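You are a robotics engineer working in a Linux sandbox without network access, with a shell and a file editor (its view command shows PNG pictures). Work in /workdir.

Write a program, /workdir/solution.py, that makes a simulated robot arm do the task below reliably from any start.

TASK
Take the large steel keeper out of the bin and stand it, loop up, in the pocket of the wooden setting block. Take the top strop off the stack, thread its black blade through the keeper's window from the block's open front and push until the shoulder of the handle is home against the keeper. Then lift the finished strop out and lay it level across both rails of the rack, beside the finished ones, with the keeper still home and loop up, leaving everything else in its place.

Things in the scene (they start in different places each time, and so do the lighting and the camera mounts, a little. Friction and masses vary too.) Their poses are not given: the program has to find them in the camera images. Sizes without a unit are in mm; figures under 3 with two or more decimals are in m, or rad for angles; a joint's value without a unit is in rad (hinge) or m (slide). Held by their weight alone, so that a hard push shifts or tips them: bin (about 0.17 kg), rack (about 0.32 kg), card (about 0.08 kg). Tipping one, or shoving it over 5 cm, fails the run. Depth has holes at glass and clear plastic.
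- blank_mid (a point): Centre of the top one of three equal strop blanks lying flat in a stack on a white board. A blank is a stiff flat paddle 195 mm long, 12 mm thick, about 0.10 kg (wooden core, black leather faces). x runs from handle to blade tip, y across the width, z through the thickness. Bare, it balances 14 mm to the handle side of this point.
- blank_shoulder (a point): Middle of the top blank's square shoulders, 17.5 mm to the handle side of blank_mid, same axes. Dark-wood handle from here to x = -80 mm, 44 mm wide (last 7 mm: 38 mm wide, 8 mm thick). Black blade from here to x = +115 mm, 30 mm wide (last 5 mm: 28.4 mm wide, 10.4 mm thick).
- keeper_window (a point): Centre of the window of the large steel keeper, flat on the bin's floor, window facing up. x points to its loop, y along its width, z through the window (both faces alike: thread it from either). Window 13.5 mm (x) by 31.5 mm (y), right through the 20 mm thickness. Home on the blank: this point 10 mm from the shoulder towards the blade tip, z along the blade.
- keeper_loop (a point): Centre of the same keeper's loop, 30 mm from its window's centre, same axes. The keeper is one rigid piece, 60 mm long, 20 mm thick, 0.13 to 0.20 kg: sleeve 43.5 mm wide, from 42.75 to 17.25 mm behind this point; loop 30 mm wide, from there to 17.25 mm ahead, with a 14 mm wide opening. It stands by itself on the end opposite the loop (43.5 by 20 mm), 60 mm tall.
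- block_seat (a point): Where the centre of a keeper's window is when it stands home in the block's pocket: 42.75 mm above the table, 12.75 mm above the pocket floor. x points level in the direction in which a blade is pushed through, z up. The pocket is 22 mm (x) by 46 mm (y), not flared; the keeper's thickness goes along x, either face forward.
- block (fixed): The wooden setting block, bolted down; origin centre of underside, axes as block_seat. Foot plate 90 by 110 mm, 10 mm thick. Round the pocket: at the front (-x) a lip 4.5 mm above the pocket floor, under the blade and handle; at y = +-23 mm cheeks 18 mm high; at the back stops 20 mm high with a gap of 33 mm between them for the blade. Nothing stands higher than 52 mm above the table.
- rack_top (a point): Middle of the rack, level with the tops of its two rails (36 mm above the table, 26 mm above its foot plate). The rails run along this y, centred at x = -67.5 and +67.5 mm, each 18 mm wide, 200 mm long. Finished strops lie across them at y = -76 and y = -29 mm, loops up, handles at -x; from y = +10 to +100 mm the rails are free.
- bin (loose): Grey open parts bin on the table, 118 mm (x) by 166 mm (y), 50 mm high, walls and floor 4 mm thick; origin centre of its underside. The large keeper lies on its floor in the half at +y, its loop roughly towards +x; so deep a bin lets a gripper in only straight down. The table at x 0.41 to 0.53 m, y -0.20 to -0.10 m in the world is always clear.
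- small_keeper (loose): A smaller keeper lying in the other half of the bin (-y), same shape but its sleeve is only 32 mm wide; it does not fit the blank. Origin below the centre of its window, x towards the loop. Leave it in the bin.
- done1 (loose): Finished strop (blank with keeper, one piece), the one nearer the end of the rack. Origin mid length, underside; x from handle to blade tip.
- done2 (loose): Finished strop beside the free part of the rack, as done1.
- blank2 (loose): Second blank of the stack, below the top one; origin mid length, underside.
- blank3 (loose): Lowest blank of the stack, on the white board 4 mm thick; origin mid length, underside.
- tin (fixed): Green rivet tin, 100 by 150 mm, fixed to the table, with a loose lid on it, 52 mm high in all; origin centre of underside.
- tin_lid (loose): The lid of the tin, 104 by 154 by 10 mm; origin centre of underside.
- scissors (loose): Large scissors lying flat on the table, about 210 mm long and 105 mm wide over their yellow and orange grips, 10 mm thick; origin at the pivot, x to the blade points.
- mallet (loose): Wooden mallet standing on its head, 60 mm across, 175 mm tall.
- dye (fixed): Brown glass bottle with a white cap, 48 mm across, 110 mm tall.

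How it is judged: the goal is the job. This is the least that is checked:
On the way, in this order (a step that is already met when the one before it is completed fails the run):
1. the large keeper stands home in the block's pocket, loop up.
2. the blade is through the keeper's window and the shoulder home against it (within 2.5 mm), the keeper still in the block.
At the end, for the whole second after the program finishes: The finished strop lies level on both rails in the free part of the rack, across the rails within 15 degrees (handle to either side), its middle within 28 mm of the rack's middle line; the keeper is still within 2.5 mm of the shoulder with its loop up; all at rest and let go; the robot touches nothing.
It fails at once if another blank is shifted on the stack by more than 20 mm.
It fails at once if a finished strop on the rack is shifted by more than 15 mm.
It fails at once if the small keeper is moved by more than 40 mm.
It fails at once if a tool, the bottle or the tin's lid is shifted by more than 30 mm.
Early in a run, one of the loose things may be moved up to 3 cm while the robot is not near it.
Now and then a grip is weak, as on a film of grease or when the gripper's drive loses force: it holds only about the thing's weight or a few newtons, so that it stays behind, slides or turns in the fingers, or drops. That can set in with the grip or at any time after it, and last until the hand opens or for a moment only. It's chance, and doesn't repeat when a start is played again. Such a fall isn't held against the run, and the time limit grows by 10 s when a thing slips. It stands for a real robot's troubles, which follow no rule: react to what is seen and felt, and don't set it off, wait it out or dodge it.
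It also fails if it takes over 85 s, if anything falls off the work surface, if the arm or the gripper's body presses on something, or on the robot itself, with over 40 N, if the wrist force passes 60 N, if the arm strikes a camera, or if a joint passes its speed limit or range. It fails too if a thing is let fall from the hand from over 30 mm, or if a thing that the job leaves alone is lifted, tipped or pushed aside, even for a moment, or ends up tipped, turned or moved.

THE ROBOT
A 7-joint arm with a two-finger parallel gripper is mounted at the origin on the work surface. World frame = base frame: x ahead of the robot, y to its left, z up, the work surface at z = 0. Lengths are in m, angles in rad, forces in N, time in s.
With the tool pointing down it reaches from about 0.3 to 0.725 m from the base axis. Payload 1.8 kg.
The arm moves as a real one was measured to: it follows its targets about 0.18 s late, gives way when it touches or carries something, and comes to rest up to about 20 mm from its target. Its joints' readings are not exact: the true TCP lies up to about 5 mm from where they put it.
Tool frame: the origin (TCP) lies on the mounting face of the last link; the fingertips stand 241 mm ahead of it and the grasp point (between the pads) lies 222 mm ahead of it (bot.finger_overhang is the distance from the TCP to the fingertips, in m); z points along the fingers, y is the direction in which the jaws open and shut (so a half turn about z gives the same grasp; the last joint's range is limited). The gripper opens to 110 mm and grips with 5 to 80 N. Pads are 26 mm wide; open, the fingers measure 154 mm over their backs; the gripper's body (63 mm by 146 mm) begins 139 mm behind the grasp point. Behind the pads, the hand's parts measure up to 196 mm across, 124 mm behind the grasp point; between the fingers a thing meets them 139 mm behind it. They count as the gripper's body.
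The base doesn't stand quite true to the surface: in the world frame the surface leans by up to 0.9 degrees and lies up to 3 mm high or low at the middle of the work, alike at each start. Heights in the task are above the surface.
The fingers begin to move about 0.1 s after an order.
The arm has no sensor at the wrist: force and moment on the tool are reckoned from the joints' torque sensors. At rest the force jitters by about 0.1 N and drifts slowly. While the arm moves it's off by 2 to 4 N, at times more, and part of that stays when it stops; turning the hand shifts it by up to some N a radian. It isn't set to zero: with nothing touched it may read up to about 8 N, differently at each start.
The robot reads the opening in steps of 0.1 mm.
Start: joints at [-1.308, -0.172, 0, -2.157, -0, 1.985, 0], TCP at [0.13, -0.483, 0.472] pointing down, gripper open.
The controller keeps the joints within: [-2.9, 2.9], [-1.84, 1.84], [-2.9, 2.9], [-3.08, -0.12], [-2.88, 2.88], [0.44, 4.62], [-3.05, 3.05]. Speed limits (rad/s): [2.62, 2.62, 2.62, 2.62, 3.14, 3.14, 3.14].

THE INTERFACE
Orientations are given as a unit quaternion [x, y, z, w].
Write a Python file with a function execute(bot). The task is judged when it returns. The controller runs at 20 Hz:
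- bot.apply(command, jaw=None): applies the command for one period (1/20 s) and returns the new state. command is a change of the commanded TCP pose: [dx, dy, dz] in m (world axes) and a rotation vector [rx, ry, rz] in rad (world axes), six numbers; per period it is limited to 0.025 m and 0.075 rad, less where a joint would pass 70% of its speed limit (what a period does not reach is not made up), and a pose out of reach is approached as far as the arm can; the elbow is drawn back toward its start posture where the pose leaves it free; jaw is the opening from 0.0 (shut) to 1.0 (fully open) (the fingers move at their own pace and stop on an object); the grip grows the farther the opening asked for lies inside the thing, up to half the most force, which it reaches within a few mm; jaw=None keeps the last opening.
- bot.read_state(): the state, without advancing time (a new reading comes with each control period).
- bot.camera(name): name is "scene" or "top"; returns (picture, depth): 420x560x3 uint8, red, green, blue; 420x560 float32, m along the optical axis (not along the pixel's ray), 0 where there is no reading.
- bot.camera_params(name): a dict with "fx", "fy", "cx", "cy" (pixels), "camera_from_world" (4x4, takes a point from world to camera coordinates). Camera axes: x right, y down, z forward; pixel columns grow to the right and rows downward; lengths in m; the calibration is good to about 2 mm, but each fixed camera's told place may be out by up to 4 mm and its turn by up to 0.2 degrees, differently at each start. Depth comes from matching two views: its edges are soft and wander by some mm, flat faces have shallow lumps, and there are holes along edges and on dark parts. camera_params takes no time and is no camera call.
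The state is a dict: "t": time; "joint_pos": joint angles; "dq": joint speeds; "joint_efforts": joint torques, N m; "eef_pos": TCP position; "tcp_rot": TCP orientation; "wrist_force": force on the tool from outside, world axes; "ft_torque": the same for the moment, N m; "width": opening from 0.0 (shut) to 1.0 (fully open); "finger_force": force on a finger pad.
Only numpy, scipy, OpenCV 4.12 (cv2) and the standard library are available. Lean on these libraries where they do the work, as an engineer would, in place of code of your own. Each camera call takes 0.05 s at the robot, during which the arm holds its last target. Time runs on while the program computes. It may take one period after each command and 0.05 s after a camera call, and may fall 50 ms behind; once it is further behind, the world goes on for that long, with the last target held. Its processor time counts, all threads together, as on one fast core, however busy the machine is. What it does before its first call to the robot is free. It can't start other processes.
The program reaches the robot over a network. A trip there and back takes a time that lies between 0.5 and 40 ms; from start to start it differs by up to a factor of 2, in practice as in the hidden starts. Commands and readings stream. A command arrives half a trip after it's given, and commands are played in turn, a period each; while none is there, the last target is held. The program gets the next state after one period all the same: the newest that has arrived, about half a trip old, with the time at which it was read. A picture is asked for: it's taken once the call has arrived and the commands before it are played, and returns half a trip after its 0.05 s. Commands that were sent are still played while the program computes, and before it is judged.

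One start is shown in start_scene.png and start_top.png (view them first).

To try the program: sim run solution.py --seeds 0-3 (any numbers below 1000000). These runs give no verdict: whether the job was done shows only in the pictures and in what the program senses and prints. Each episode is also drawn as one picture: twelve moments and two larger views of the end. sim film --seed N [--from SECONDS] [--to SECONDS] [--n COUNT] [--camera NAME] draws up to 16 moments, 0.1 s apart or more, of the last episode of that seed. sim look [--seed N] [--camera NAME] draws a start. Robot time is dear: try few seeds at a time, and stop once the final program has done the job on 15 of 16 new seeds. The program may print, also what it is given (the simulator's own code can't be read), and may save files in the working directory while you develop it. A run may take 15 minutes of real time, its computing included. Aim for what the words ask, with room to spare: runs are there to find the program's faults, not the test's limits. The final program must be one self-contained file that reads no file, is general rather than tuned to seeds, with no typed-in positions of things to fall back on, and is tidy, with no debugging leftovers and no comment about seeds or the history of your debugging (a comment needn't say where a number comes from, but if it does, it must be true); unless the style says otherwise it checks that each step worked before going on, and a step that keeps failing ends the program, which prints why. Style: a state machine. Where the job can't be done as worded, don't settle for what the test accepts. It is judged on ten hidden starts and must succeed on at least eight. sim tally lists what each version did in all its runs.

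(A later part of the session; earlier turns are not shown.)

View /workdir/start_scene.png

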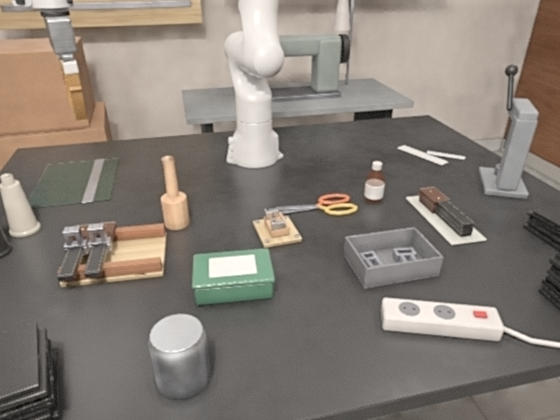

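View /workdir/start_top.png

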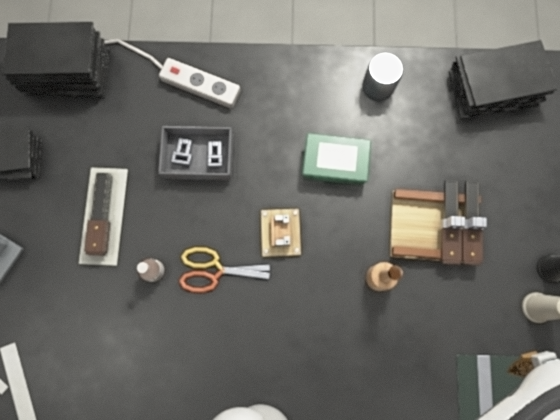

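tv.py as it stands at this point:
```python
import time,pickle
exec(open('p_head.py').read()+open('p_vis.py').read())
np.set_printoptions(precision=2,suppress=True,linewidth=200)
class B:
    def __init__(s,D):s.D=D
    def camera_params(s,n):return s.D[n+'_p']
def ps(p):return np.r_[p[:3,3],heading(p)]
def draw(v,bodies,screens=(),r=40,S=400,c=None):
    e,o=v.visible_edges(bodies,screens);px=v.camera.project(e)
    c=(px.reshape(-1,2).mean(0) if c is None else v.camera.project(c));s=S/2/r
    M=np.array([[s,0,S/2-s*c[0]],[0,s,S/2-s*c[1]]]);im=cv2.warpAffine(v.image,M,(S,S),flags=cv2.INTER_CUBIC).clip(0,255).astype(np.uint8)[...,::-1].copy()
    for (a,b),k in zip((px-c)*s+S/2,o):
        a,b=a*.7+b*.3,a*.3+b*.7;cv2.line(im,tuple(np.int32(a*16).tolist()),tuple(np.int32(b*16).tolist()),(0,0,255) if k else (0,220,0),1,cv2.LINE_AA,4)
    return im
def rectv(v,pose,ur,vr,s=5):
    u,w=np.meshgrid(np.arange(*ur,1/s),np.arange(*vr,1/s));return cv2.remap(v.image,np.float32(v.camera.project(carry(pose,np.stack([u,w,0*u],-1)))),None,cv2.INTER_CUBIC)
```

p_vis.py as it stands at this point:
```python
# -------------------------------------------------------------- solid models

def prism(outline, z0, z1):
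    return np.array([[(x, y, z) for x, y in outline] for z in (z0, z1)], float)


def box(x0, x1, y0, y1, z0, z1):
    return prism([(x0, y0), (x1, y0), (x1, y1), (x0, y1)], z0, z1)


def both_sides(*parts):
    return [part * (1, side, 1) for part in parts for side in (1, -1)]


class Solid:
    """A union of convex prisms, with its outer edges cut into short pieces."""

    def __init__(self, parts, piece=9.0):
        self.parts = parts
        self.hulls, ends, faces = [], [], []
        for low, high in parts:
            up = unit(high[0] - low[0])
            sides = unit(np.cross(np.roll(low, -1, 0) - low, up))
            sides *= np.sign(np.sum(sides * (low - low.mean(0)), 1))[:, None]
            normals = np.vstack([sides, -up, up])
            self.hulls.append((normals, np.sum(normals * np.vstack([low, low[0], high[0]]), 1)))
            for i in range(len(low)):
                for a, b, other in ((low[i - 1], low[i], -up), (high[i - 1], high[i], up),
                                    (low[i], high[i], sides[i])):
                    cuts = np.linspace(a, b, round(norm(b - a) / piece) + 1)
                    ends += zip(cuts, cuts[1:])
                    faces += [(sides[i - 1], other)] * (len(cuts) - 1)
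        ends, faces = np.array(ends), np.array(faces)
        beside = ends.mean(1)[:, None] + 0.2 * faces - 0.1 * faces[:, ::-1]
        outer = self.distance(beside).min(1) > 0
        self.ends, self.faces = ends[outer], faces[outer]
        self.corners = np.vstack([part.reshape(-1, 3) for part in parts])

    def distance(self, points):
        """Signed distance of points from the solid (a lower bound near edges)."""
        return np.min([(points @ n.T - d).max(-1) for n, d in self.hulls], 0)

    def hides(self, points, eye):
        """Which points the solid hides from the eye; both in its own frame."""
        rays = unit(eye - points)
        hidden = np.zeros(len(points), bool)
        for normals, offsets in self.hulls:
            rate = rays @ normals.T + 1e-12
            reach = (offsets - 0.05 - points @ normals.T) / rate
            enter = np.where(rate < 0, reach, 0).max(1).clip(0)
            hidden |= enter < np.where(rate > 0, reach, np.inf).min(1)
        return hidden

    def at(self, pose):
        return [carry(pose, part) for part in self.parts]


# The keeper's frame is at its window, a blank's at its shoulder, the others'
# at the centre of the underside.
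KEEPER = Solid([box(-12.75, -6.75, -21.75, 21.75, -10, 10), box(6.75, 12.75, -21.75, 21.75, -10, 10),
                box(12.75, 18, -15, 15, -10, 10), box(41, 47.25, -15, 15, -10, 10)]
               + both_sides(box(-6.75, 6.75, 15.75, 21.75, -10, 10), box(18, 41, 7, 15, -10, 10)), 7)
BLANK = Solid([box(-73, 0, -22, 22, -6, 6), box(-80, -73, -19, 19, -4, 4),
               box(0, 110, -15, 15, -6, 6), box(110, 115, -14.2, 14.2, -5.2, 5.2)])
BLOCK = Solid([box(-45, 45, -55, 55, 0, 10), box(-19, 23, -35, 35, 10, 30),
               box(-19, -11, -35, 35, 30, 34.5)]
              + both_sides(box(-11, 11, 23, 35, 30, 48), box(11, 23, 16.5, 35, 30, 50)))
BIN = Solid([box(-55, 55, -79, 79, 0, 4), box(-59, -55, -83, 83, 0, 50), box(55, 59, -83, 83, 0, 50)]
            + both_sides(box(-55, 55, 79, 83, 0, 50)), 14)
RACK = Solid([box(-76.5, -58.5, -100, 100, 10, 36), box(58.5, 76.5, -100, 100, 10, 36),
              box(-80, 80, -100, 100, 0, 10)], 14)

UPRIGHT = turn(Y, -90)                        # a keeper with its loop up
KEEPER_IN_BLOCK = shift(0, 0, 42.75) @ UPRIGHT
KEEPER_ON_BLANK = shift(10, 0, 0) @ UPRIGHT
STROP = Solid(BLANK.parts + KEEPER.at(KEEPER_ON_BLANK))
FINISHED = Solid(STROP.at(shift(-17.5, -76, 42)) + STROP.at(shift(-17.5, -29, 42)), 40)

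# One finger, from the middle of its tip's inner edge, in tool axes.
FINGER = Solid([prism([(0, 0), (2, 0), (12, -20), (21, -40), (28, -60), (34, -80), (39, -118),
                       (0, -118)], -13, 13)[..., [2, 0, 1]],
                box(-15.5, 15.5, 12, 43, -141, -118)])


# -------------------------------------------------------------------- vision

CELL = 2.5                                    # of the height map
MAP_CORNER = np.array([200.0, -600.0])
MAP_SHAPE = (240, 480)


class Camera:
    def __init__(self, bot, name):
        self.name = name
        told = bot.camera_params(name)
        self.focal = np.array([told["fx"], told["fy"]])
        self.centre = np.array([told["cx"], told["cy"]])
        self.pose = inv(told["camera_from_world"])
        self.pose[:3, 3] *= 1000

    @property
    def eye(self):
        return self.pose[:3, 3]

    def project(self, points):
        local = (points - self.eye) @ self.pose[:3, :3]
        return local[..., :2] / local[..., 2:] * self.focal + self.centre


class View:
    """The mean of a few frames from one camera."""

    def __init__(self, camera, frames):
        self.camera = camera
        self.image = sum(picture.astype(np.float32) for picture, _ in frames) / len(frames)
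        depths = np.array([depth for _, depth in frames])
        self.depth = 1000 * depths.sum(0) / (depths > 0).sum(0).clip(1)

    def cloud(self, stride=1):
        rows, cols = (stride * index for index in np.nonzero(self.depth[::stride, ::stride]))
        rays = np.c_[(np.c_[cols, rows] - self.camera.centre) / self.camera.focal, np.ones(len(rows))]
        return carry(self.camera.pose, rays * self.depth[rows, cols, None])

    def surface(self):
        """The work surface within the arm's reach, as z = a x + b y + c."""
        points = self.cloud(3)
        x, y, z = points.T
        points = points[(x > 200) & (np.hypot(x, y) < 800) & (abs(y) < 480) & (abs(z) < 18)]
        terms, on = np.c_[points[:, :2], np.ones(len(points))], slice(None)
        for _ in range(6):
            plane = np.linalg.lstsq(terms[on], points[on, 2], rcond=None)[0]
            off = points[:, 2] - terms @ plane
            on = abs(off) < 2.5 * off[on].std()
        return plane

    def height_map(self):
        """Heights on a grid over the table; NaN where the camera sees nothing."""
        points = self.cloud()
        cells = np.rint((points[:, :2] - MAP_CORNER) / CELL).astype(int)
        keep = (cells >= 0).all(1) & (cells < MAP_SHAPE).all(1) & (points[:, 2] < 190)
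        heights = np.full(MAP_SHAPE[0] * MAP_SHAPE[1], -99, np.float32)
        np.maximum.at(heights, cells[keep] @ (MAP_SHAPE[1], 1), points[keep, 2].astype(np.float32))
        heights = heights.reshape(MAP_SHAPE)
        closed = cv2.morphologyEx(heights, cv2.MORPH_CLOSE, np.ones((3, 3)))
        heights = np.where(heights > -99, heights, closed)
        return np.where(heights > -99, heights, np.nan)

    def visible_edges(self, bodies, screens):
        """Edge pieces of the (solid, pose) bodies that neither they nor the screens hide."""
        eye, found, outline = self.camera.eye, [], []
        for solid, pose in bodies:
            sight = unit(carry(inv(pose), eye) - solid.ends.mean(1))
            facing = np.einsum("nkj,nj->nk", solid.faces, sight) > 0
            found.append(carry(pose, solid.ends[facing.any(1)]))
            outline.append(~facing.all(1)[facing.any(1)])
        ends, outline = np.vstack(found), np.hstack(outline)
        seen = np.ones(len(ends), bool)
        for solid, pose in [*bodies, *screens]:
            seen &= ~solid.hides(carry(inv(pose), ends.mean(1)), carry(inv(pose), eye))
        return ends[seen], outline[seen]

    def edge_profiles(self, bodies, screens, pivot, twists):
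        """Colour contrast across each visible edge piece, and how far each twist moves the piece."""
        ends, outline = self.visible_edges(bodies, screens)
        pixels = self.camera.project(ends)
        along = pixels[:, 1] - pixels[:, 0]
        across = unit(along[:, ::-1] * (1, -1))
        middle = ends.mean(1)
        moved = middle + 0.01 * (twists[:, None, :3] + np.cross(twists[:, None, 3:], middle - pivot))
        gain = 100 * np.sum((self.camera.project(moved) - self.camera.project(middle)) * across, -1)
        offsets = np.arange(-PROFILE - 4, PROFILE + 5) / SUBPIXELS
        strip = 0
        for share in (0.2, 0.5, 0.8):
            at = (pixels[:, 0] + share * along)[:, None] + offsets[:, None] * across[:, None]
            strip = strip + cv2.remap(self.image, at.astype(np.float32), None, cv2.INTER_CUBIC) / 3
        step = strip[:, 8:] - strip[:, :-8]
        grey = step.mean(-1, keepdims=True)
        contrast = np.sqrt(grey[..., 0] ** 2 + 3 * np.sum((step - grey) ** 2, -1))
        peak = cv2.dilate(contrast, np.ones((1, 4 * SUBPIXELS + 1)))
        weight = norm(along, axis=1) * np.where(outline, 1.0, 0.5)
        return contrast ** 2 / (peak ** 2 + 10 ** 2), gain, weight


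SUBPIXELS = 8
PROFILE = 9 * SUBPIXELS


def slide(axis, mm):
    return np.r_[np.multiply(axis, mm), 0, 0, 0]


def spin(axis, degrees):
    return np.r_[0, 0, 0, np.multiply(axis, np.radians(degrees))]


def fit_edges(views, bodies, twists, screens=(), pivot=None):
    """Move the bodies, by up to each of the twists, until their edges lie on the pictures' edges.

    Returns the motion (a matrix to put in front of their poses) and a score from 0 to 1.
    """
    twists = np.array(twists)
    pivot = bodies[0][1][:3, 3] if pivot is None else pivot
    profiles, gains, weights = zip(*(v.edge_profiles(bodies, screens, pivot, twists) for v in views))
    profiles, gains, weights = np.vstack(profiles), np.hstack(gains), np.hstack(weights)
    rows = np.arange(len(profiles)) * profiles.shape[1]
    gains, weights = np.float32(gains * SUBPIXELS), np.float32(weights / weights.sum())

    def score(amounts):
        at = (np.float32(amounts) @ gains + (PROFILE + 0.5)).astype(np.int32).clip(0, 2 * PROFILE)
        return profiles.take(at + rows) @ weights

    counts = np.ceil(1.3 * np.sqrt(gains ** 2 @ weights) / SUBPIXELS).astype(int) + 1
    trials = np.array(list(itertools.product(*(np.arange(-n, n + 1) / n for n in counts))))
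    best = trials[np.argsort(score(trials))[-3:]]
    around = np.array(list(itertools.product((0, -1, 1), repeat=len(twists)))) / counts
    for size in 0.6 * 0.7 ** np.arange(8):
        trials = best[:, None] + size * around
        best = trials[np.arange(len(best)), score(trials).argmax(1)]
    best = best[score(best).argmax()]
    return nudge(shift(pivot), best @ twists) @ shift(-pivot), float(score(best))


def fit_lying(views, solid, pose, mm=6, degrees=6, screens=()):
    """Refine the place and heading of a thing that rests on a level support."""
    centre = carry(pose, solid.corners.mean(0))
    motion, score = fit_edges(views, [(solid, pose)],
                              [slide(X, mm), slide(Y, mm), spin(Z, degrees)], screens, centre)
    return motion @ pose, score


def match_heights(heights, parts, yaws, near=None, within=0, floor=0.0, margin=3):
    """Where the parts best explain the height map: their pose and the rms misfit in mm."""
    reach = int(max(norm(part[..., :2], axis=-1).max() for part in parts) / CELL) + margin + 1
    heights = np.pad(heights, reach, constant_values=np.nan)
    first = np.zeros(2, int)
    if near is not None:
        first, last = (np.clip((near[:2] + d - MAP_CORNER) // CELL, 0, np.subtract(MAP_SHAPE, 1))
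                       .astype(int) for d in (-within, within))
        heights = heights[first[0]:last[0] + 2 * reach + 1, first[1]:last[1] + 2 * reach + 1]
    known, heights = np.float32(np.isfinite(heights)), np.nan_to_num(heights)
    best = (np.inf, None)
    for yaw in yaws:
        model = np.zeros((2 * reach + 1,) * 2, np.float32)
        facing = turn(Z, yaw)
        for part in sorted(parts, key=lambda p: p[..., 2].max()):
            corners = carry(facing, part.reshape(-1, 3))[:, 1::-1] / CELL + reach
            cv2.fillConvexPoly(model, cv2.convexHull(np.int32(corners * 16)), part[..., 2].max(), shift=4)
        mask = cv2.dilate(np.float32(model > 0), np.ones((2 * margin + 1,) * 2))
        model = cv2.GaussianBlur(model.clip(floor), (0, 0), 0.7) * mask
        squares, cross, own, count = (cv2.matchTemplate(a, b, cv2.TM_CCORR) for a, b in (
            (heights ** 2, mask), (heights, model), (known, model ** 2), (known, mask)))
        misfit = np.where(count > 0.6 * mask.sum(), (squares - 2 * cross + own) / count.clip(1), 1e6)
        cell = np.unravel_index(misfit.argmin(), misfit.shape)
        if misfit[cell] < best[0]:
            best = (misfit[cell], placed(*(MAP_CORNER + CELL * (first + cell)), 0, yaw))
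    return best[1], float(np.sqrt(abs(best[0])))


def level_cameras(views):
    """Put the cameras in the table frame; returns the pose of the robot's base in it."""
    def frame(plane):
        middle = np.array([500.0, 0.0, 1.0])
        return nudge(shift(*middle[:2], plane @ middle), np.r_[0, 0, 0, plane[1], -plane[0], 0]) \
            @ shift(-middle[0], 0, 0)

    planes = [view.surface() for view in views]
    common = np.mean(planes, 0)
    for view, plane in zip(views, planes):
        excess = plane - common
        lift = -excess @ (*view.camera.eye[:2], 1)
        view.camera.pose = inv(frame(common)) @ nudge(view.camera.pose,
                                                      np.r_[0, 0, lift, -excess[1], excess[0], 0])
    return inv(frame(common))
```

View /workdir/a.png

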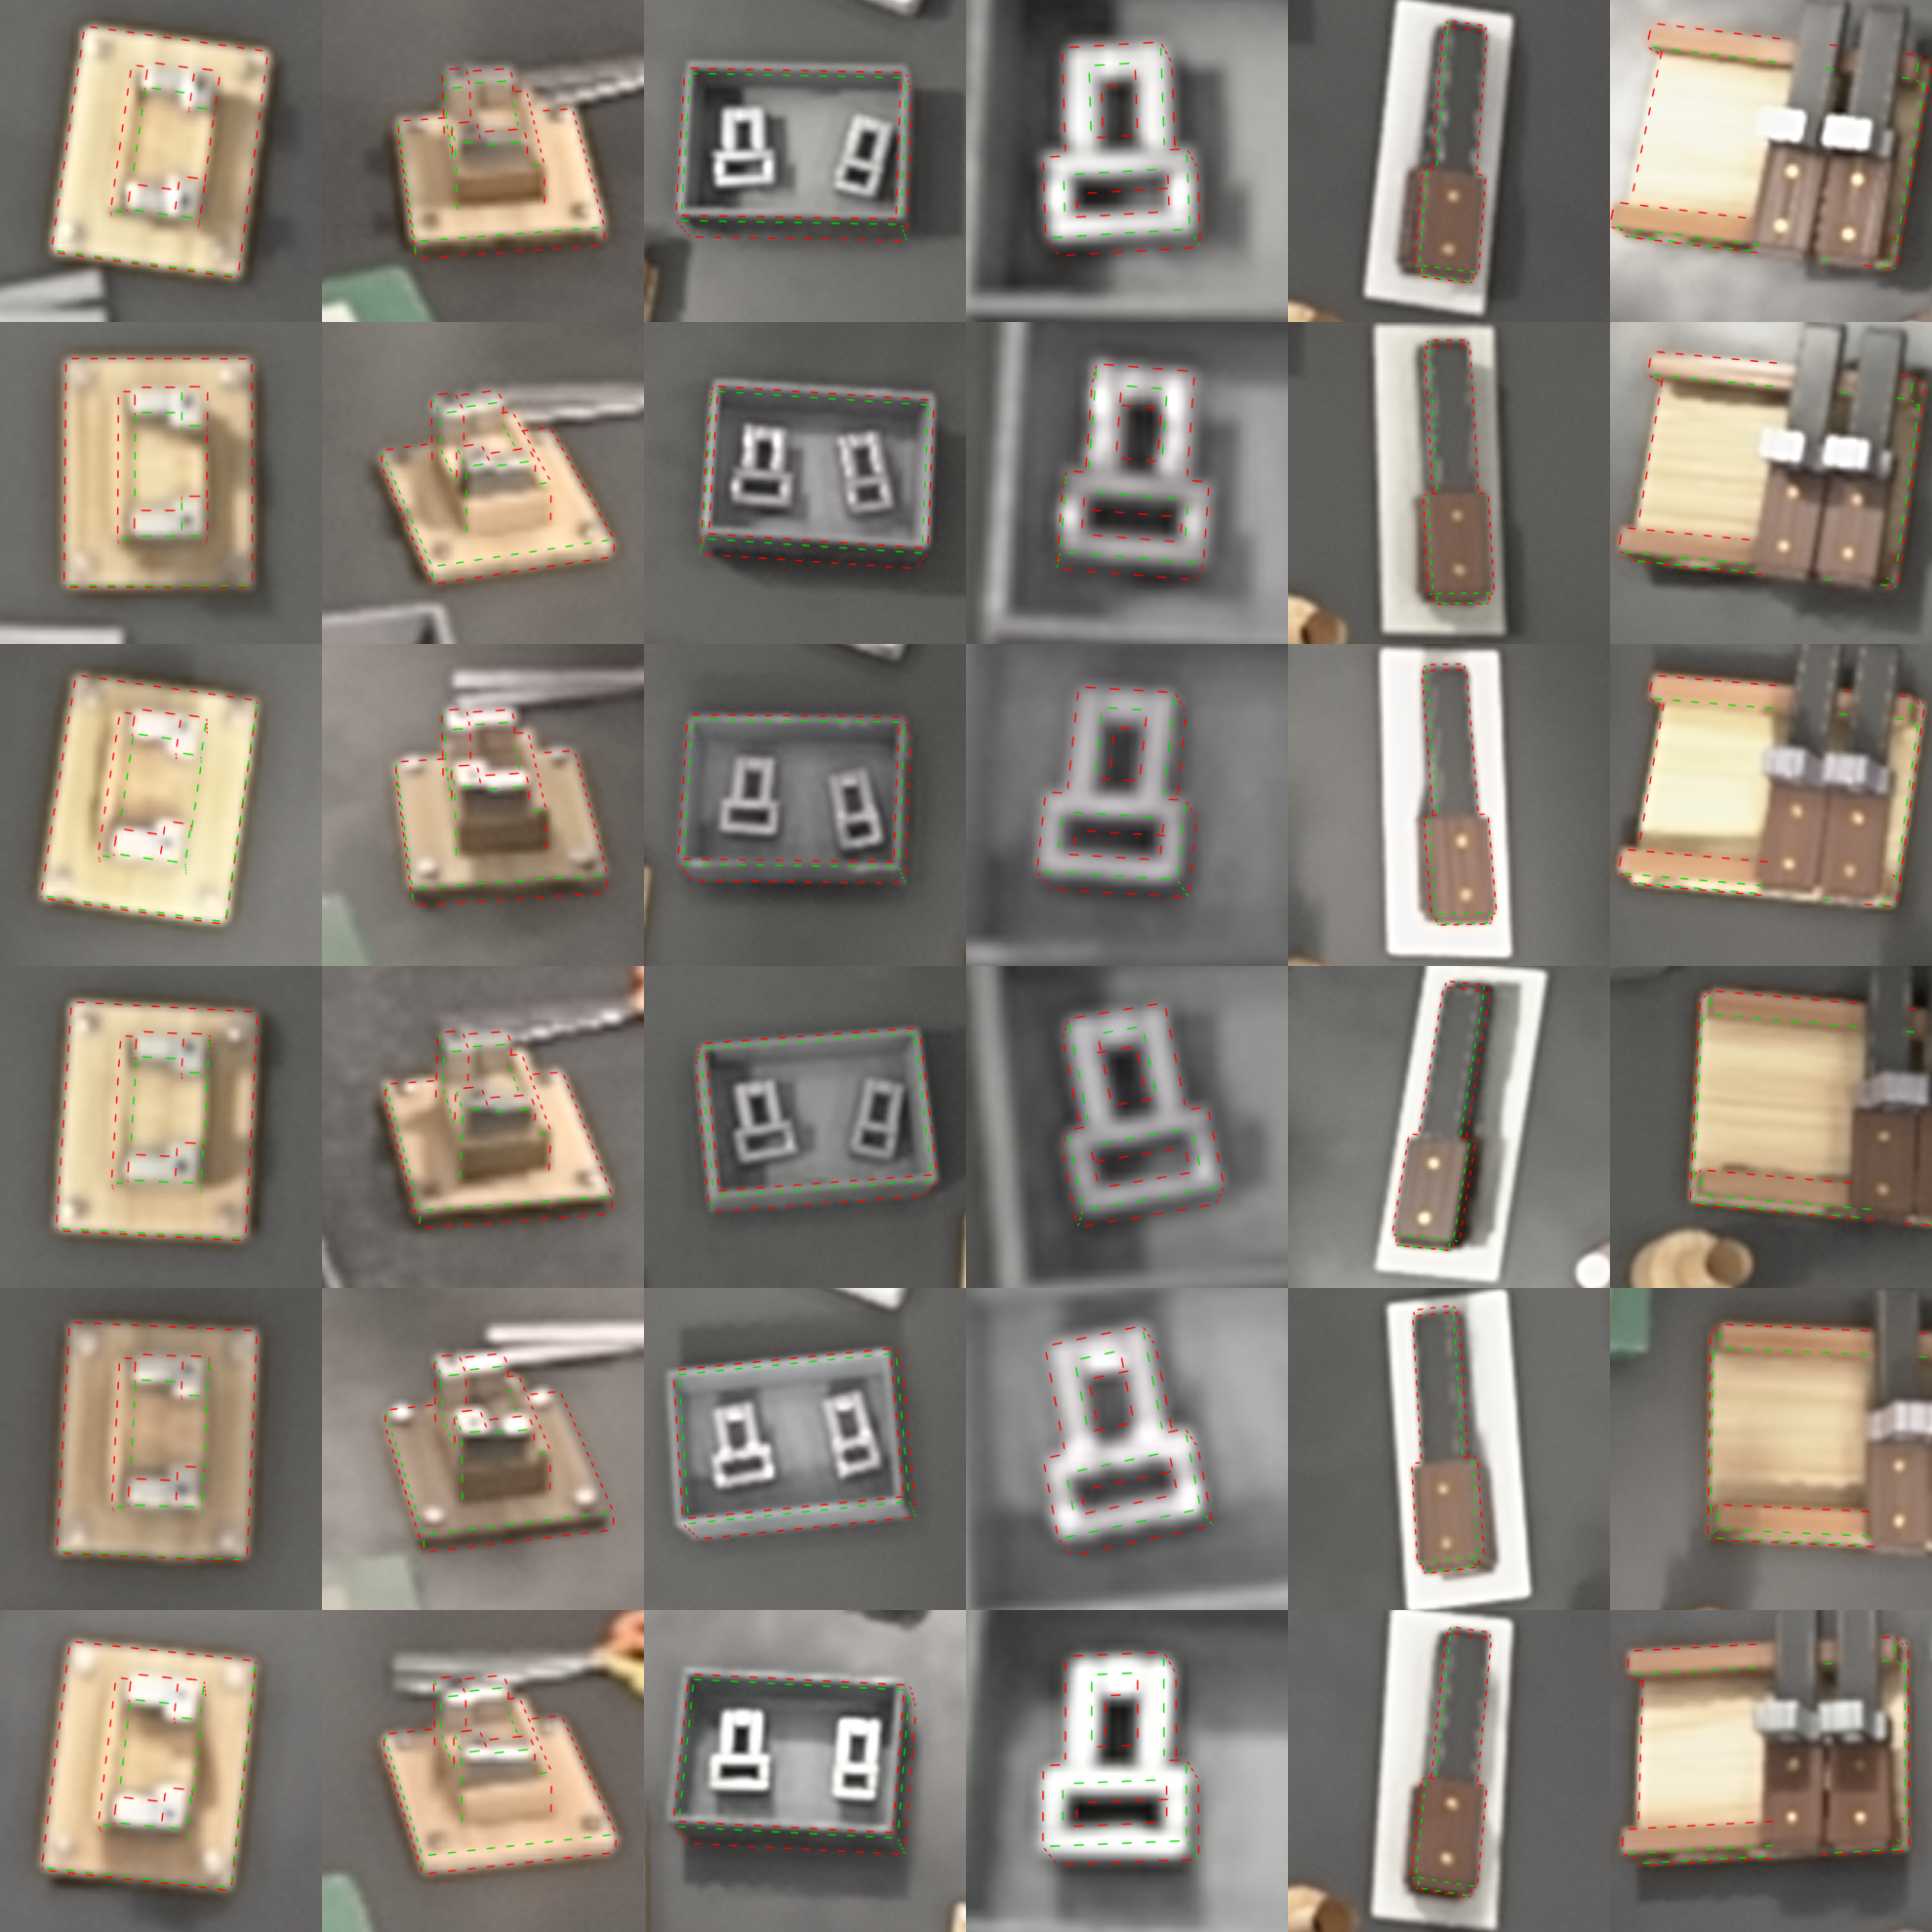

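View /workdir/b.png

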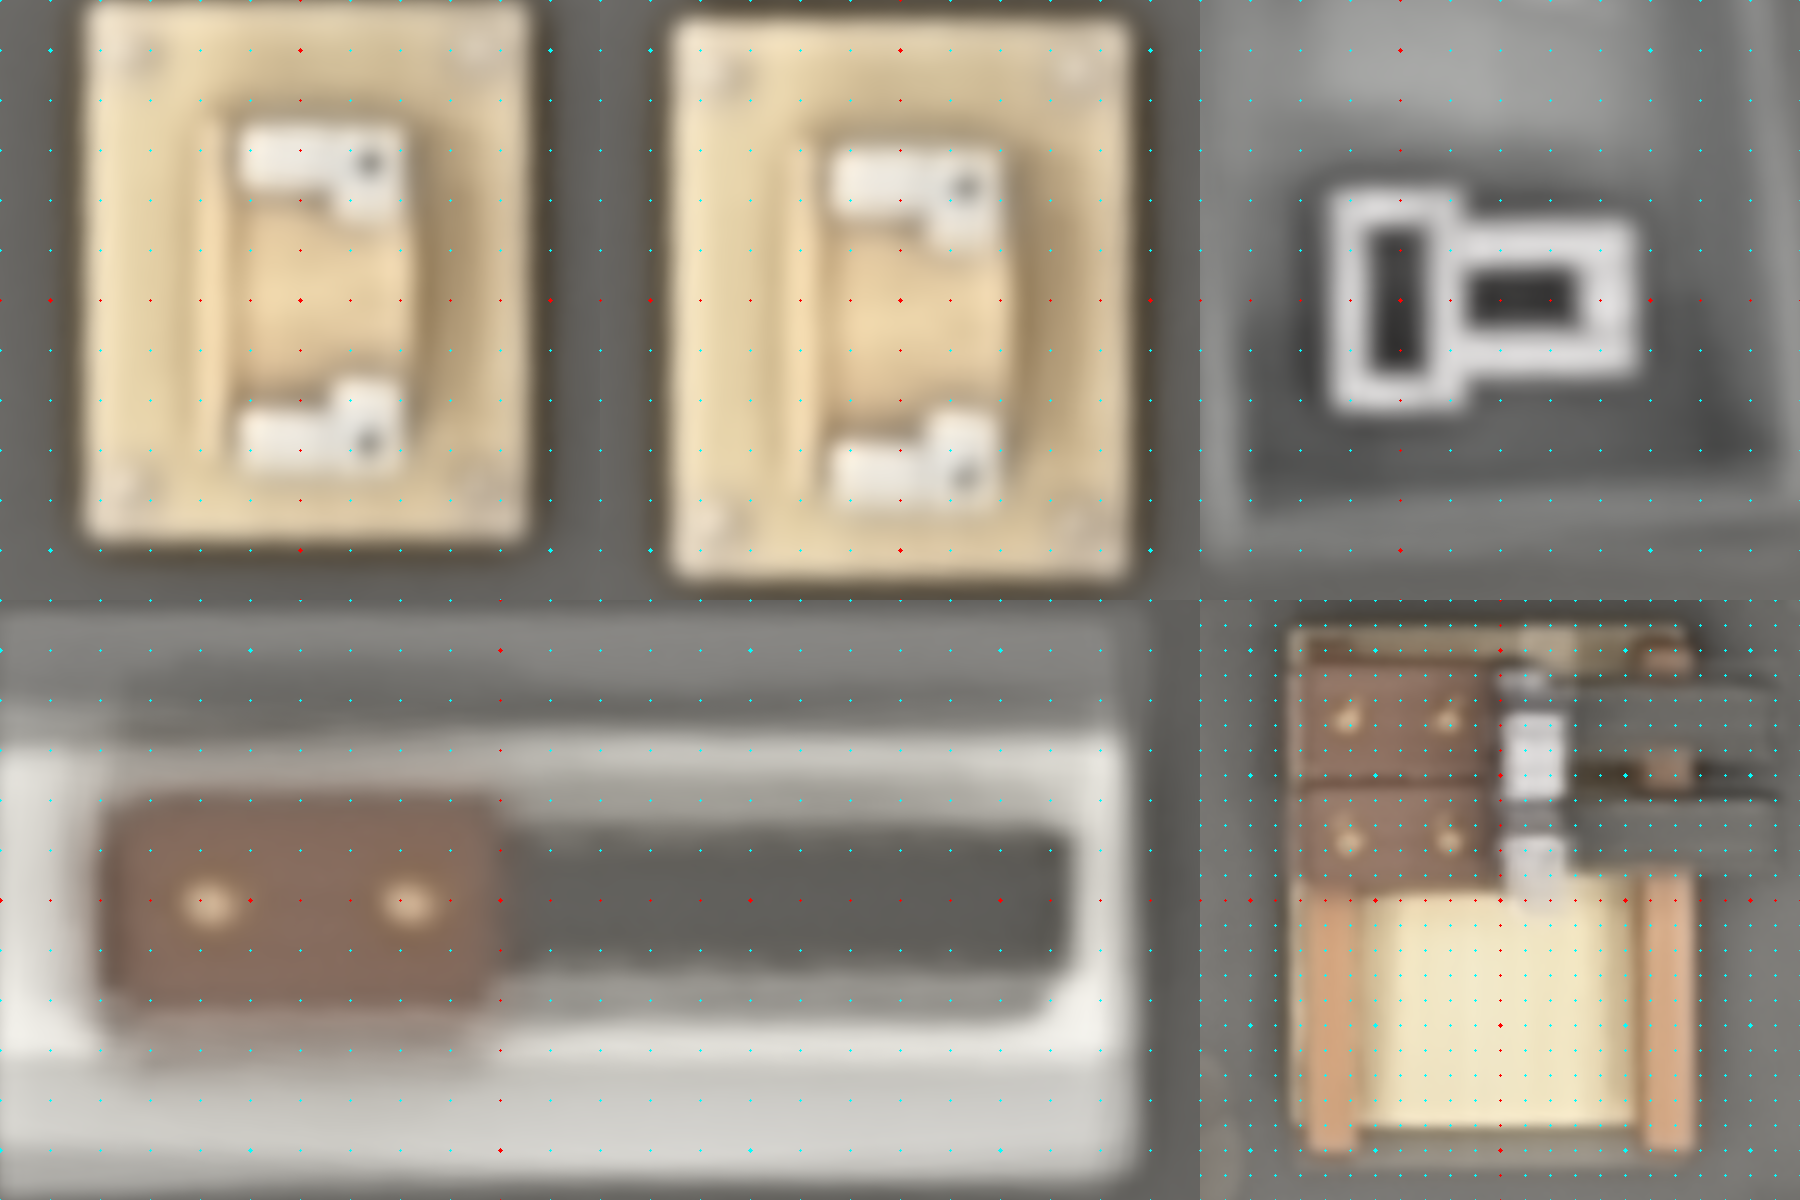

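```bash
cd /workdir; python3 - <<'E'
s=open('p_vis.py').read()
s=s.replace("box(12.75, 18, -15, 15, -10, 10), box(41, 47.25, -15, 15, -10, 10)]","box(36, 47.25, -15, 15, -10, 10)]").replace("box(18, 41, 7, 15","box(12.75, 36, 7, 15")
s=s.replace("box(-19, 23, -35, 35, 10, 30)","box(-21, 21, -35, 35, 10, 30)").replace("box(-19, -11, -35","box(-21, -15, -35").replace("box(-11, 11, 23, 35, 30, 48), box(11, 23,","box(-12, 7, 23, 35, 30, 48), box(7, 21,")
s=s.replace("KEEPER_IN_BLOCK = shift(0, 0, 42.75) @ UPRIGHT","SEAT_IN_BLOCK = shift(-4, 0, 42.75)").replace("shift(-17.5, -","shift(-3, -")
open('p_vis.py','w').write(s)
E
cat > v.py <<'E'
from tv import *
D=pickle.load(open('d/ex1.pk','rb'));b=B(D);I=D['I']
cams=[Camera(b,n) for n in('top','scene')];top,sc=[View(c,[I[0][c.name]]) for c in cams];base=level_cameras([top,sc]);H=top.height_map()
bl,m1=match_heights(H,BLOCK.parts,range(-110,-69,5));bl,_=fit_lying([top],BLOCK,bl)
m,s=fit_edges([sc],[(BLOCK,bl)],[slide(X,14),slide(Y,12)]);cams[1].pose=inv(m)@cams[1].pose
ims=[]
for J in I[1:]:
    s=J['s'];T=shift(s['eef_pos']*1e3);T[:3,:3]=Rotation.from_quat(s['tcp_rot']).as_matrix();T=base@T@shift(0,0,241)
    bod=[(FINGER,T@turn(Z,a)@shift(0,s['width']*55,0)) for a in(0,180)]
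    top,sc=[View(c,[J[c.name]]) for c in cams]
    ray=unit(T[:3,3]-cams[1].eye);u=unit(np.cross(ray,Z));w=np.cross(u,ray)
    m,k=fit_edges([sc],bod,[slide(u,12),slide(w,12)]);bb=[(a,m@p) for a,p in bod]
    P=carry(inv(m@T),sc.cloud());e=carry(inv(T),cams[1].eye);out=[]
    for ax,h,o in((0,31.5,60),(1,73,18)):
        sg=np.sign(e[ax]);q=P[(abs(P[:,1-ax])<o)&(P[:,2]<-172)&(P[:,2]>-215)&(abs(P[:,ax]*sg-h)<15)];out+=[len(q),np.median(q[:,ax]*sg),q[:,ax].std()]
    sg=np.sign(e[0]);yy=abs(P[:,1])-s['width']*55;q=P[(yy>8)&(yy<24)&(P[:,2]<-65)&(P[:,2]>-112)&(abs(P[:,0]*sg-13)<15)];out+=[len(q),np.median(q[:,0]*sg),q[:,0].std()]
    print(T[:3,3],'uv',np.array([m[:3,3]@u,m[:3,3]@w]),'%.2f'%k,np.array(out))
    ims.append(draw(sc,bb,r=45,S=450))
    if abs(T[2,2])<.9:
        m,k=fit_edges([sc,top],bod,[slide(X,10),slide(Y,10),slide(Z,10)]);print('    3d',m[:3,3],m[:3,3]@ray,k);ims.append(draw(top,[(a,m@p) for a,p in bod],r=45,S=450))
cv2.imwrite('a.png',np.vstack([np.hstack(ims[i:i+4]) for i in(0,4,8)]))
E
OPENBLAS_NUM_THREADS=1 python3 -W ignore v.py
```

View /workdir/a.png

```text
[ 468.31 -145.68  232.46] uv [ 2.51 -3.54] 0.52 [1630.     23.54    1.62   24.     69.66    1.08  367.      7.24    1.86]
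[ 614.09 -167.35   73.87] uv [2.57 2.56] 0.40 [1565.     24.52    1.29   19.     70.75    0.96  348.     10.85    1.57]
[615.44 169.11  74.37] uv [1.5  3.75] 0.46 [1239.     24.64    1.32  160.     73.35    1.36  280.     10.65    1.51]
[ 470.42 -151.34   71.66] uv [2.27 4.07] 0.41 [1200.     24.81    1.65   17.     67.51    0.96  281.     11.64    1.81]
[ 469.1  -148.23   -1.42] uv [ 2.97 -0.28] 0.43 [1043.     22.03    1.74   14.     69.87    0.96  250.      9.91    1.85]
[ 470.2  -150.52   66.46] uv [3.75 2.28] 0.34 [ 42.    24.8    0.66 387.    71.68   1.48  16.    12.65   1.2 ]
[ 465.33 -115.08   49.28] uv [4.69 2.41] 0.42 [500.    24.75   1.28 304.    71.48   1.53 118.    10.17   1.55]
    3d [-0.29  5.38  2.97] -0.7965630964751813 0.4121493697166443
[465.46   0.92  90.17] uv [11.44 -5.56] 0.45 [204.    22.21   0.75 348.    65.29   1.49  95.     8.89   2.67]
    3d [-0.19  1.89  2.16] -0.5061464505947909 0.42523688077926636
[458.84 167.24  74.27] uv [2.57 4.19] 0.41 [419.    26.58   1.07 284.    71.55   1.57  91.    13.77   1.36]
[501.75 360.32 110.8 ] uv [0.71 3.7 ] 0.53 [1016.     24.42    1.53  146.     72.97    1.    217.     10.4     3.06]
```

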